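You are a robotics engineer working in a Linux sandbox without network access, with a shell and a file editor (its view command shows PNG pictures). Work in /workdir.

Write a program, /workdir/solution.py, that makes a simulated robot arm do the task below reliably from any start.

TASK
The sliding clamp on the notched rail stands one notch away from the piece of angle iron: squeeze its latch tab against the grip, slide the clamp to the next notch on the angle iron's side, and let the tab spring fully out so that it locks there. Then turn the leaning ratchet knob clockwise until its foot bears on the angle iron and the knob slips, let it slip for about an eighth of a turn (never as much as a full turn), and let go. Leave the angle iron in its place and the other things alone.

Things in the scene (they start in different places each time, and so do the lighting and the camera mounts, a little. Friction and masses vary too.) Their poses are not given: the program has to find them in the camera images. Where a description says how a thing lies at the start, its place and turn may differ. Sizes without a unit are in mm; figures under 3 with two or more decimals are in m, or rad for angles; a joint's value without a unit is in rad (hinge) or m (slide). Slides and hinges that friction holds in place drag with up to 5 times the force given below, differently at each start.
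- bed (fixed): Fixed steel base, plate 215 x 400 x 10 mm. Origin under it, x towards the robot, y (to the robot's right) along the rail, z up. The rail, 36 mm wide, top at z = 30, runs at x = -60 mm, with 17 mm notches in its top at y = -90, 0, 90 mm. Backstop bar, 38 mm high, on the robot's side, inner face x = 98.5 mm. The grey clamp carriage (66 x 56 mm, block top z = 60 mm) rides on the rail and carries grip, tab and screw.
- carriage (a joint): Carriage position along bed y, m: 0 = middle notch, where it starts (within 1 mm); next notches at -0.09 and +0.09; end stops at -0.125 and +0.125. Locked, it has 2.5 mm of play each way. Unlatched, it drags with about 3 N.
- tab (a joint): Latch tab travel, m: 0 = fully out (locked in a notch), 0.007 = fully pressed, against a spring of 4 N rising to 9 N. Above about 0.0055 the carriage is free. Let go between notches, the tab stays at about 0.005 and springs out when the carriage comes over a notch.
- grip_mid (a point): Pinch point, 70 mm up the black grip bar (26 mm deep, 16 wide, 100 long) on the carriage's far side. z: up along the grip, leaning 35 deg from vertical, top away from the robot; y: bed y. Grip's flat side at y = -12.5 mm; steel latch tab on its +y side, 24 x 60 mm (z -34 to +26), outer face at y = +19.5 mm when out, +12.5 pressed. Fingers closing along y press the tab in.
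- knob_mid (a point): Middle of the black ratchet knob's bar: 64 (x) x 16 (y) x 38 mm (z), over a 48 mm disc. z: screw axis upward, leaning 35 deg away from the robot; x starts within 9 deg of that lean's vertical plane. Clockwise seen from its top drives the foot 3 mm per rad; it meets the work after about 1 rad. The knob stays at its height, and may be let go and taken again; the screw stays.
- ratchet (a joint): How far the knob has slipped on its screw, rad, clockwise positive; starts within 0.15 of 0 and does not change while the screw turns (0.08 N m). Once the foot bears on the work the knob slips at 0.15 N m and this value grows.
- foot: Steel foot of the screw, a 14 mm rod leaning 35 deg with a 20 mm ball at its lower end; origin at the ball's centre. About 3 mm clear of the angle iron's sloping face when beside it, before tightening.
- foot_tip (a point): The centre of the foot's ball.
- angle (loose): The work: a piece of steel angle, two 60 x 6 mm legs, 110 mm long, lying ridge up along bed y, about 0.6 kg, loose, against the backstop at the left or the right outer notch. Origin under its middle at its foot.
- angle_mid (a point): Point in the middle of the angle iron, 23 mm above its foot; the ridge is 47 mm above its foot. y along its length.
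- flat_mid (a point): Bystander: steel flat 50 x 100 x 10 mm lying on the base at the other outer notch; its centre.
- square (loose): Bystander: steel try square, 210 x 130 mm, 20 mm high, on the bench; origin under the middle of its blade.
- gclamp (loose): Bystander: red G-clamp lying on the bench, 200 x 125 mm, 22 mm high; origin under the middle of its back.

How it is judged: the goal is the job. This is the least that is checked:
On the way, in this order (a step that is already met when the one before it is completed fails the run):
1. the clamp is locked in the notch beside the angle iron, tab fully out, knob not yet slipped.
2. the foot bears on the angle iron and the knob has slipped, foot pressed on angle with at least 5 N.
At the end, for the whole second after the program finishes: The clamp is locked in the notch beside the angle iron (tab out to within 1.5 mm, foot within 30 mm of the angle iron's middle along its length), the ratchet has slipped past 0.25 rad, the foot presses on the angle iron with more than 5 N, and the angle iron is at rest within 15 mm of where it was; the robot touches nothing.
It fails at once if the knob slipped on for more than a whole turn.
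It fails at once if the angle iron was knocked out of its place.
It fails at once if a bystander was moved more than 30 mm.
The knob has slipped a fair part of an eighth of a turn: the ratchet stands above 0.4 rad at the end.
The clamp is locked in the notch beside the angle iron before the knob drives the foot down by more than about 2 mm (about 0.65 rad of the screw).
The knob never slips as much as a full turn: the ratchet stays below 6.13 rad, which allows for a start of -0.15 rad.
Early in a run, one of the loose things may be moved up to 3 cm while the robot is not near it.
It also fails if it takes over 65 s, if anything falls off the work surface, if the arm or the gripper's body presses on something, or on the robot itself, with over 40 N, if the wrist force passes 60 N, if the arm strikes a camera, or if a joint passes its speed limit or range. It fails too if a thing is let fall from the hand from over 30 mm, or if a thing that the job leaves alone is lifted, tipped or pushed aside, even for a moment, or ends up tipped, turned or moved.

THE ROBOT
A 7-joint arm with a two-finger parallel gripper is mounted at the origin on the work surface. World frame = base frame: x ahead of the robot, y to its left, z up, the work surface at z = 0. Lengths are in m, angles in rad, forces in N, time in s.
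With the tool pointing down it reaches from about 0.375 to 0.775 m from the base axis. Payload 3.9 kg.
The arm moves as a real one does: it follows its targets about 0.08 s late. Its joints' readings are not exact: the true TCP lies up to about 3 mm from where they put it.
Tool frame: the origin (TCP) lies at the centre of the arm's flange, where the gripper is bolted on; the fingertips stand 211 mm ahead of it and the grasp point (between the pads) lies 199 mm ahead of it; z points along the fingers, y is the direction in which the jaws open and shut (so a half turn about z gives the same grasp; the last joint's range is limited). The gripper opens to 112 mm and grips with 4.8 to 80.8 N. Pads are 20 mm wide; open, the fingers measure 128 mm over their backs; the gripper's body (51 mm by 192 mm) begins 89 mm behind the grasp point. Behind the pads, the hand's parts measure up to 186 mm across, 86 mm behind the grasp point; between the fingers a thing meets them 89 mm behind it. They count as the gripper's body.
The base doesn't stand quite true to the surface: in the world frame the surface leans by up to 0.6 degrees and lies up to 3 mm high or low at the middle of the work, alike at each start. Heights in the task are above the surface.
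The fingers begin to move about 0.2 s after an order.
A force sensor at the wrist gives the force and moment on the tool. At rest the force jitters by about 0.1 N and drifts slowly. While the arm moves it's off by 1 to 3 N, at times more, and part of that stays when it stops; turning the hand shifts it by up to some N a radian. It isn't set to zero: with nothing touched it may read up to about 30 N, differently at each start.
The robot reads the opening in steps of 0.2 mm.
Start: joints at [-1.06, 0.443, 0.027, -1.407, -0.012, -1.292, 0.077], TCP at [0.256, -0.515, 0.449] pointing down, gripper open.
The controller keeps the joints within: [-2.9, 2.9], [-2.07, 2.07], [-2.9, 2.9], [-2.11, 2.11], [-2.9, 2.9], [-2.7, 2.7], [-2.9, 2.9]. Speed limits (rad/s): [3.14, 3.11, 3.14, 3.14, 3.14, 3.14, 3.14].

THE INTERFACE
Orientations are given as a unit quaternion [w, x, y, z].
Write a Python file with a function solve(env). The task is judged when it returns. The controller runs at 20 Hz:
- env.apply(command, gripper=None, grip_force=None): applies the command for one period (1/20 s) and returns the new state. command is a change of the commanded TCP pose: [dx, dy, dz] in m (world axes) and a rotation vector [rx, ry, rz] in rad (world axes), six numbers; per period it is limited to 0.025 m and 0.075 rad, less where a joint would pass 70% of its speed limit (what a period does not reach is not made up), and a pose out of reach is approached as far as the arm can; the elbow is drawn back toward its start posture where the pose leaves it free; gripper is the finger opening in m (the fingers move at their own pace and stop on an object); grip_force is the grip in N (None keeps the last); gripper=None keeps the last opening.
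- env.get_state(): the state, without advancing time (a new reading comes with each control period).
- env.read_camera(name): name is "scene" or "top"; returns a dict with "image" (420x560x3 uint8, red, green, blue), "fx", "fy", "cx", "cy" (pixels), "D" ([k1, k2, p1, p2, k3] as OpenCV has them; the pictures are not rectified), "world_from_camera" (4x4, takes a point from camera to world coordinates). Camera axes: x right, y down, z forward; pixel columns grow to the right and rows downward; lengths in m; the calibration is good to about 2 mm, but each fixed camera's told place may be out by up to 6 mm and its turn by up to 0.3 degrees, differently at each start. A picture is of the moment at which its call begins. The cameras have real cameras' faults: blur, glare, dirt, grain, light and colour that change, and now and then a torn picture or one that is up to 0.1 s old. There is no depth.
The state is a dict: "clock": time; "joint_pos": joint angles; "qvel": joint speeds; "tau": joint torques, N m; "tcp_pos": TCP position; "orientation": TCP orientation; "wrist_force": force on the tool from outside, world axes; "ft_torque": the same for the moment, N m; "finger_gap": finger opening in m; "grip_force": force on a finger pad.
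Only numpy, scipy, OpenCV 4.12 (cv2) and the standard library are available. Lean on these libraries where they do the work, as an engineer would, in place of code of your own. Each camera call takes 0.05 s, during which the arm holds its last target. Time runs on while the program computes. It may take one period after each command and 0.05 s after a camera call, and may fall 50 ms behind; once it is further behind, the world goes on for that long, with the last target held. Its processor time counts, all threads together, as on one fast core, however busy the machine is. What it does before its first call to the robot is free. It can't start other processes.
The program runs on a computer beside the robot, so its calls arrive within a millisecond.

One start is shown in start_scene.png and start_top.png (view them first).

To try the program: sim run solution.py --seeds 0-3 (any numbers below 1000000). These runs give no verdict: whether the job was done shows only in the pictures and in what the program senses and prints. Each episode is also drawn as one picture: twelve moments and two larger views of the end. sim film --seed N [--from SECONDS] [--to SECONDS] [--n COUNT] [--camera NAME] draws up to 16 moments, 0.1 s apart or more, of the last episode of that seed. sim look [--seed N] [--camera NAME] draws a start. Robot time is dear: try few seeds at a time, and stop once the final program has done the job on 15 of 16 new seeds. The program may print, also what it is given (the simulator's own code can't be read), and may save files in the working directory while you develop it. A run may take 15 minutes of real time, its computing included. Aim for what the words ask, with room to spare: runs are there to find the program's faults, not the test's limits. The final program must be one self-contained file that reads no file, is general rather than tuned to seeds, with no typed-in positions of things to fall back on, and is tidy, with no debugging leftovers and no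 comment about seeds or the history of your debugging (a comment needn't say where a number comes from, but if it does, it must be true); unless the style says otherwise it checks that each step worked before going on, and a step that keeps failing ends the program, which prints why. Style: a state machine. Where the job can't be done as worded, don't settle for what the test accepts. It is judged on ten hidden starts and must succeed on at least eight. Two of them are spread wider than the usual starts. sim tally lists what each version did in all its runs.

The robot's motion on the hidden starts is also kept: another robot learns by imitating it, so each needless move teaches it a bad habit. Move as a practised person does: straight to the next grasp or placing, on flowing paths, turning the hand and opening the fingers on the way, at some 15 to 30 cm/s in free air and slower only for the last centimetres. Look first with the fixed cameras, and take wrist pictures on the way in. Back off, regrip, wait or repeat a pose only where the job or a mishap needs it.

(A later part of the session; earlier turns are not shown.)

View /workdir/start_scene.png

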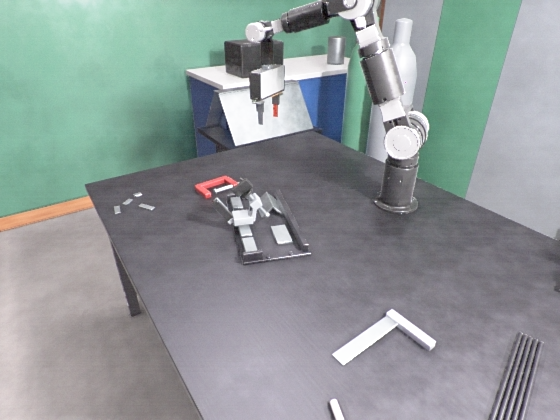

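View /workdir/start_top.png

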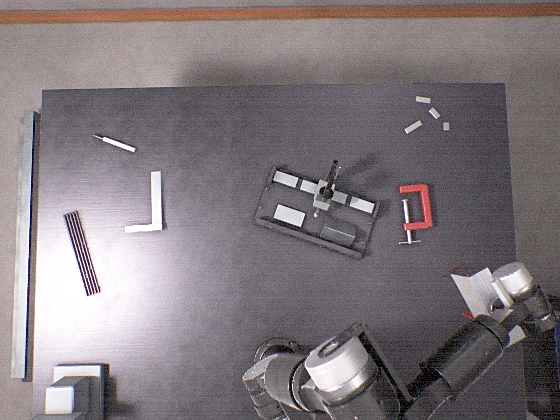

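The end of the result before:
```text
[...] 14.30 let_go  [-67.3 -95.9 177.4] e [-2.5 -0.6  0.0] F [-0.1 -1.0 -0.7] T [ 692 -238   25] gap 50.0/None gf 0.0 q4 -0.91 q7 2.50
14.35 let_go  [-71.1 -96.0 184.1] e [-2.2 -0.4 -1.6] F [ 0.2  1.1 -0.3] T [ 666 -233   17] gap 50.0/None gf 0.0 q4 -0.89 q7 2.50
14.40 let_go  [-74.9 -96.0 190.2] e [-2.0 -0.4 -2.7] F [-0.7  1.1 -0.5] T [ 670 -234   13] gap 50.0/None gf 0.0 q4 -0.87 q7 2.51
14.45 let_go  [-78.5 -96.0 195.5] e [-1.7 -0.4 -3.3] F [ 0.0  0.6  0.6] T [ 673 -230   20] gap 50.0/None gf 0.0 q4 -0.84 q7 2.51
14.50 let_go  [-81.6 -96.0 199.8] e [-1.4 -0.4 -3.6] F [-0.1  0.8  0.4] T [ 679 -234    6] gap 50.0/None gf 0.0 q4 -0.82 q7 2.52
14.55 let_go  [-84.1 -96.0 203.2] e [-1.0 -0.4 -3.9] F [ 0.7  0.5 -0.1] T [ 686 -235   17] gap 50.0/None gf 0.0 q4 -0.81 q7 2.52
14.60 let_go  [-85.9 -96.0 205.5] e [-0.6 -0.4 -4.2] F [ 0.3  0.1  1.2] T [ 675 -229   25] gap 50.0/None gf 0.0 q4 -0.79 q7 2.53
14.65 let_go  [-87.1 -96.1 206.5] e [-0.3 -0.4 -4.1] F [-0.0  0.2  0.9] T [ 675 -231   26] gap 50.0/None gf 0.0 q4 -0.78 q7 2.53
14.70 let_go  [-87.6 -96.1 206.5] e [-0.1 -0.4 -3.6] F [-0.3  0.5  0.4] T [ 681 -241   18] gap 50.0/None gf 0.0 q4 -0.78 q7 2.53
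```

View /workdir/pics/film_18_2.png

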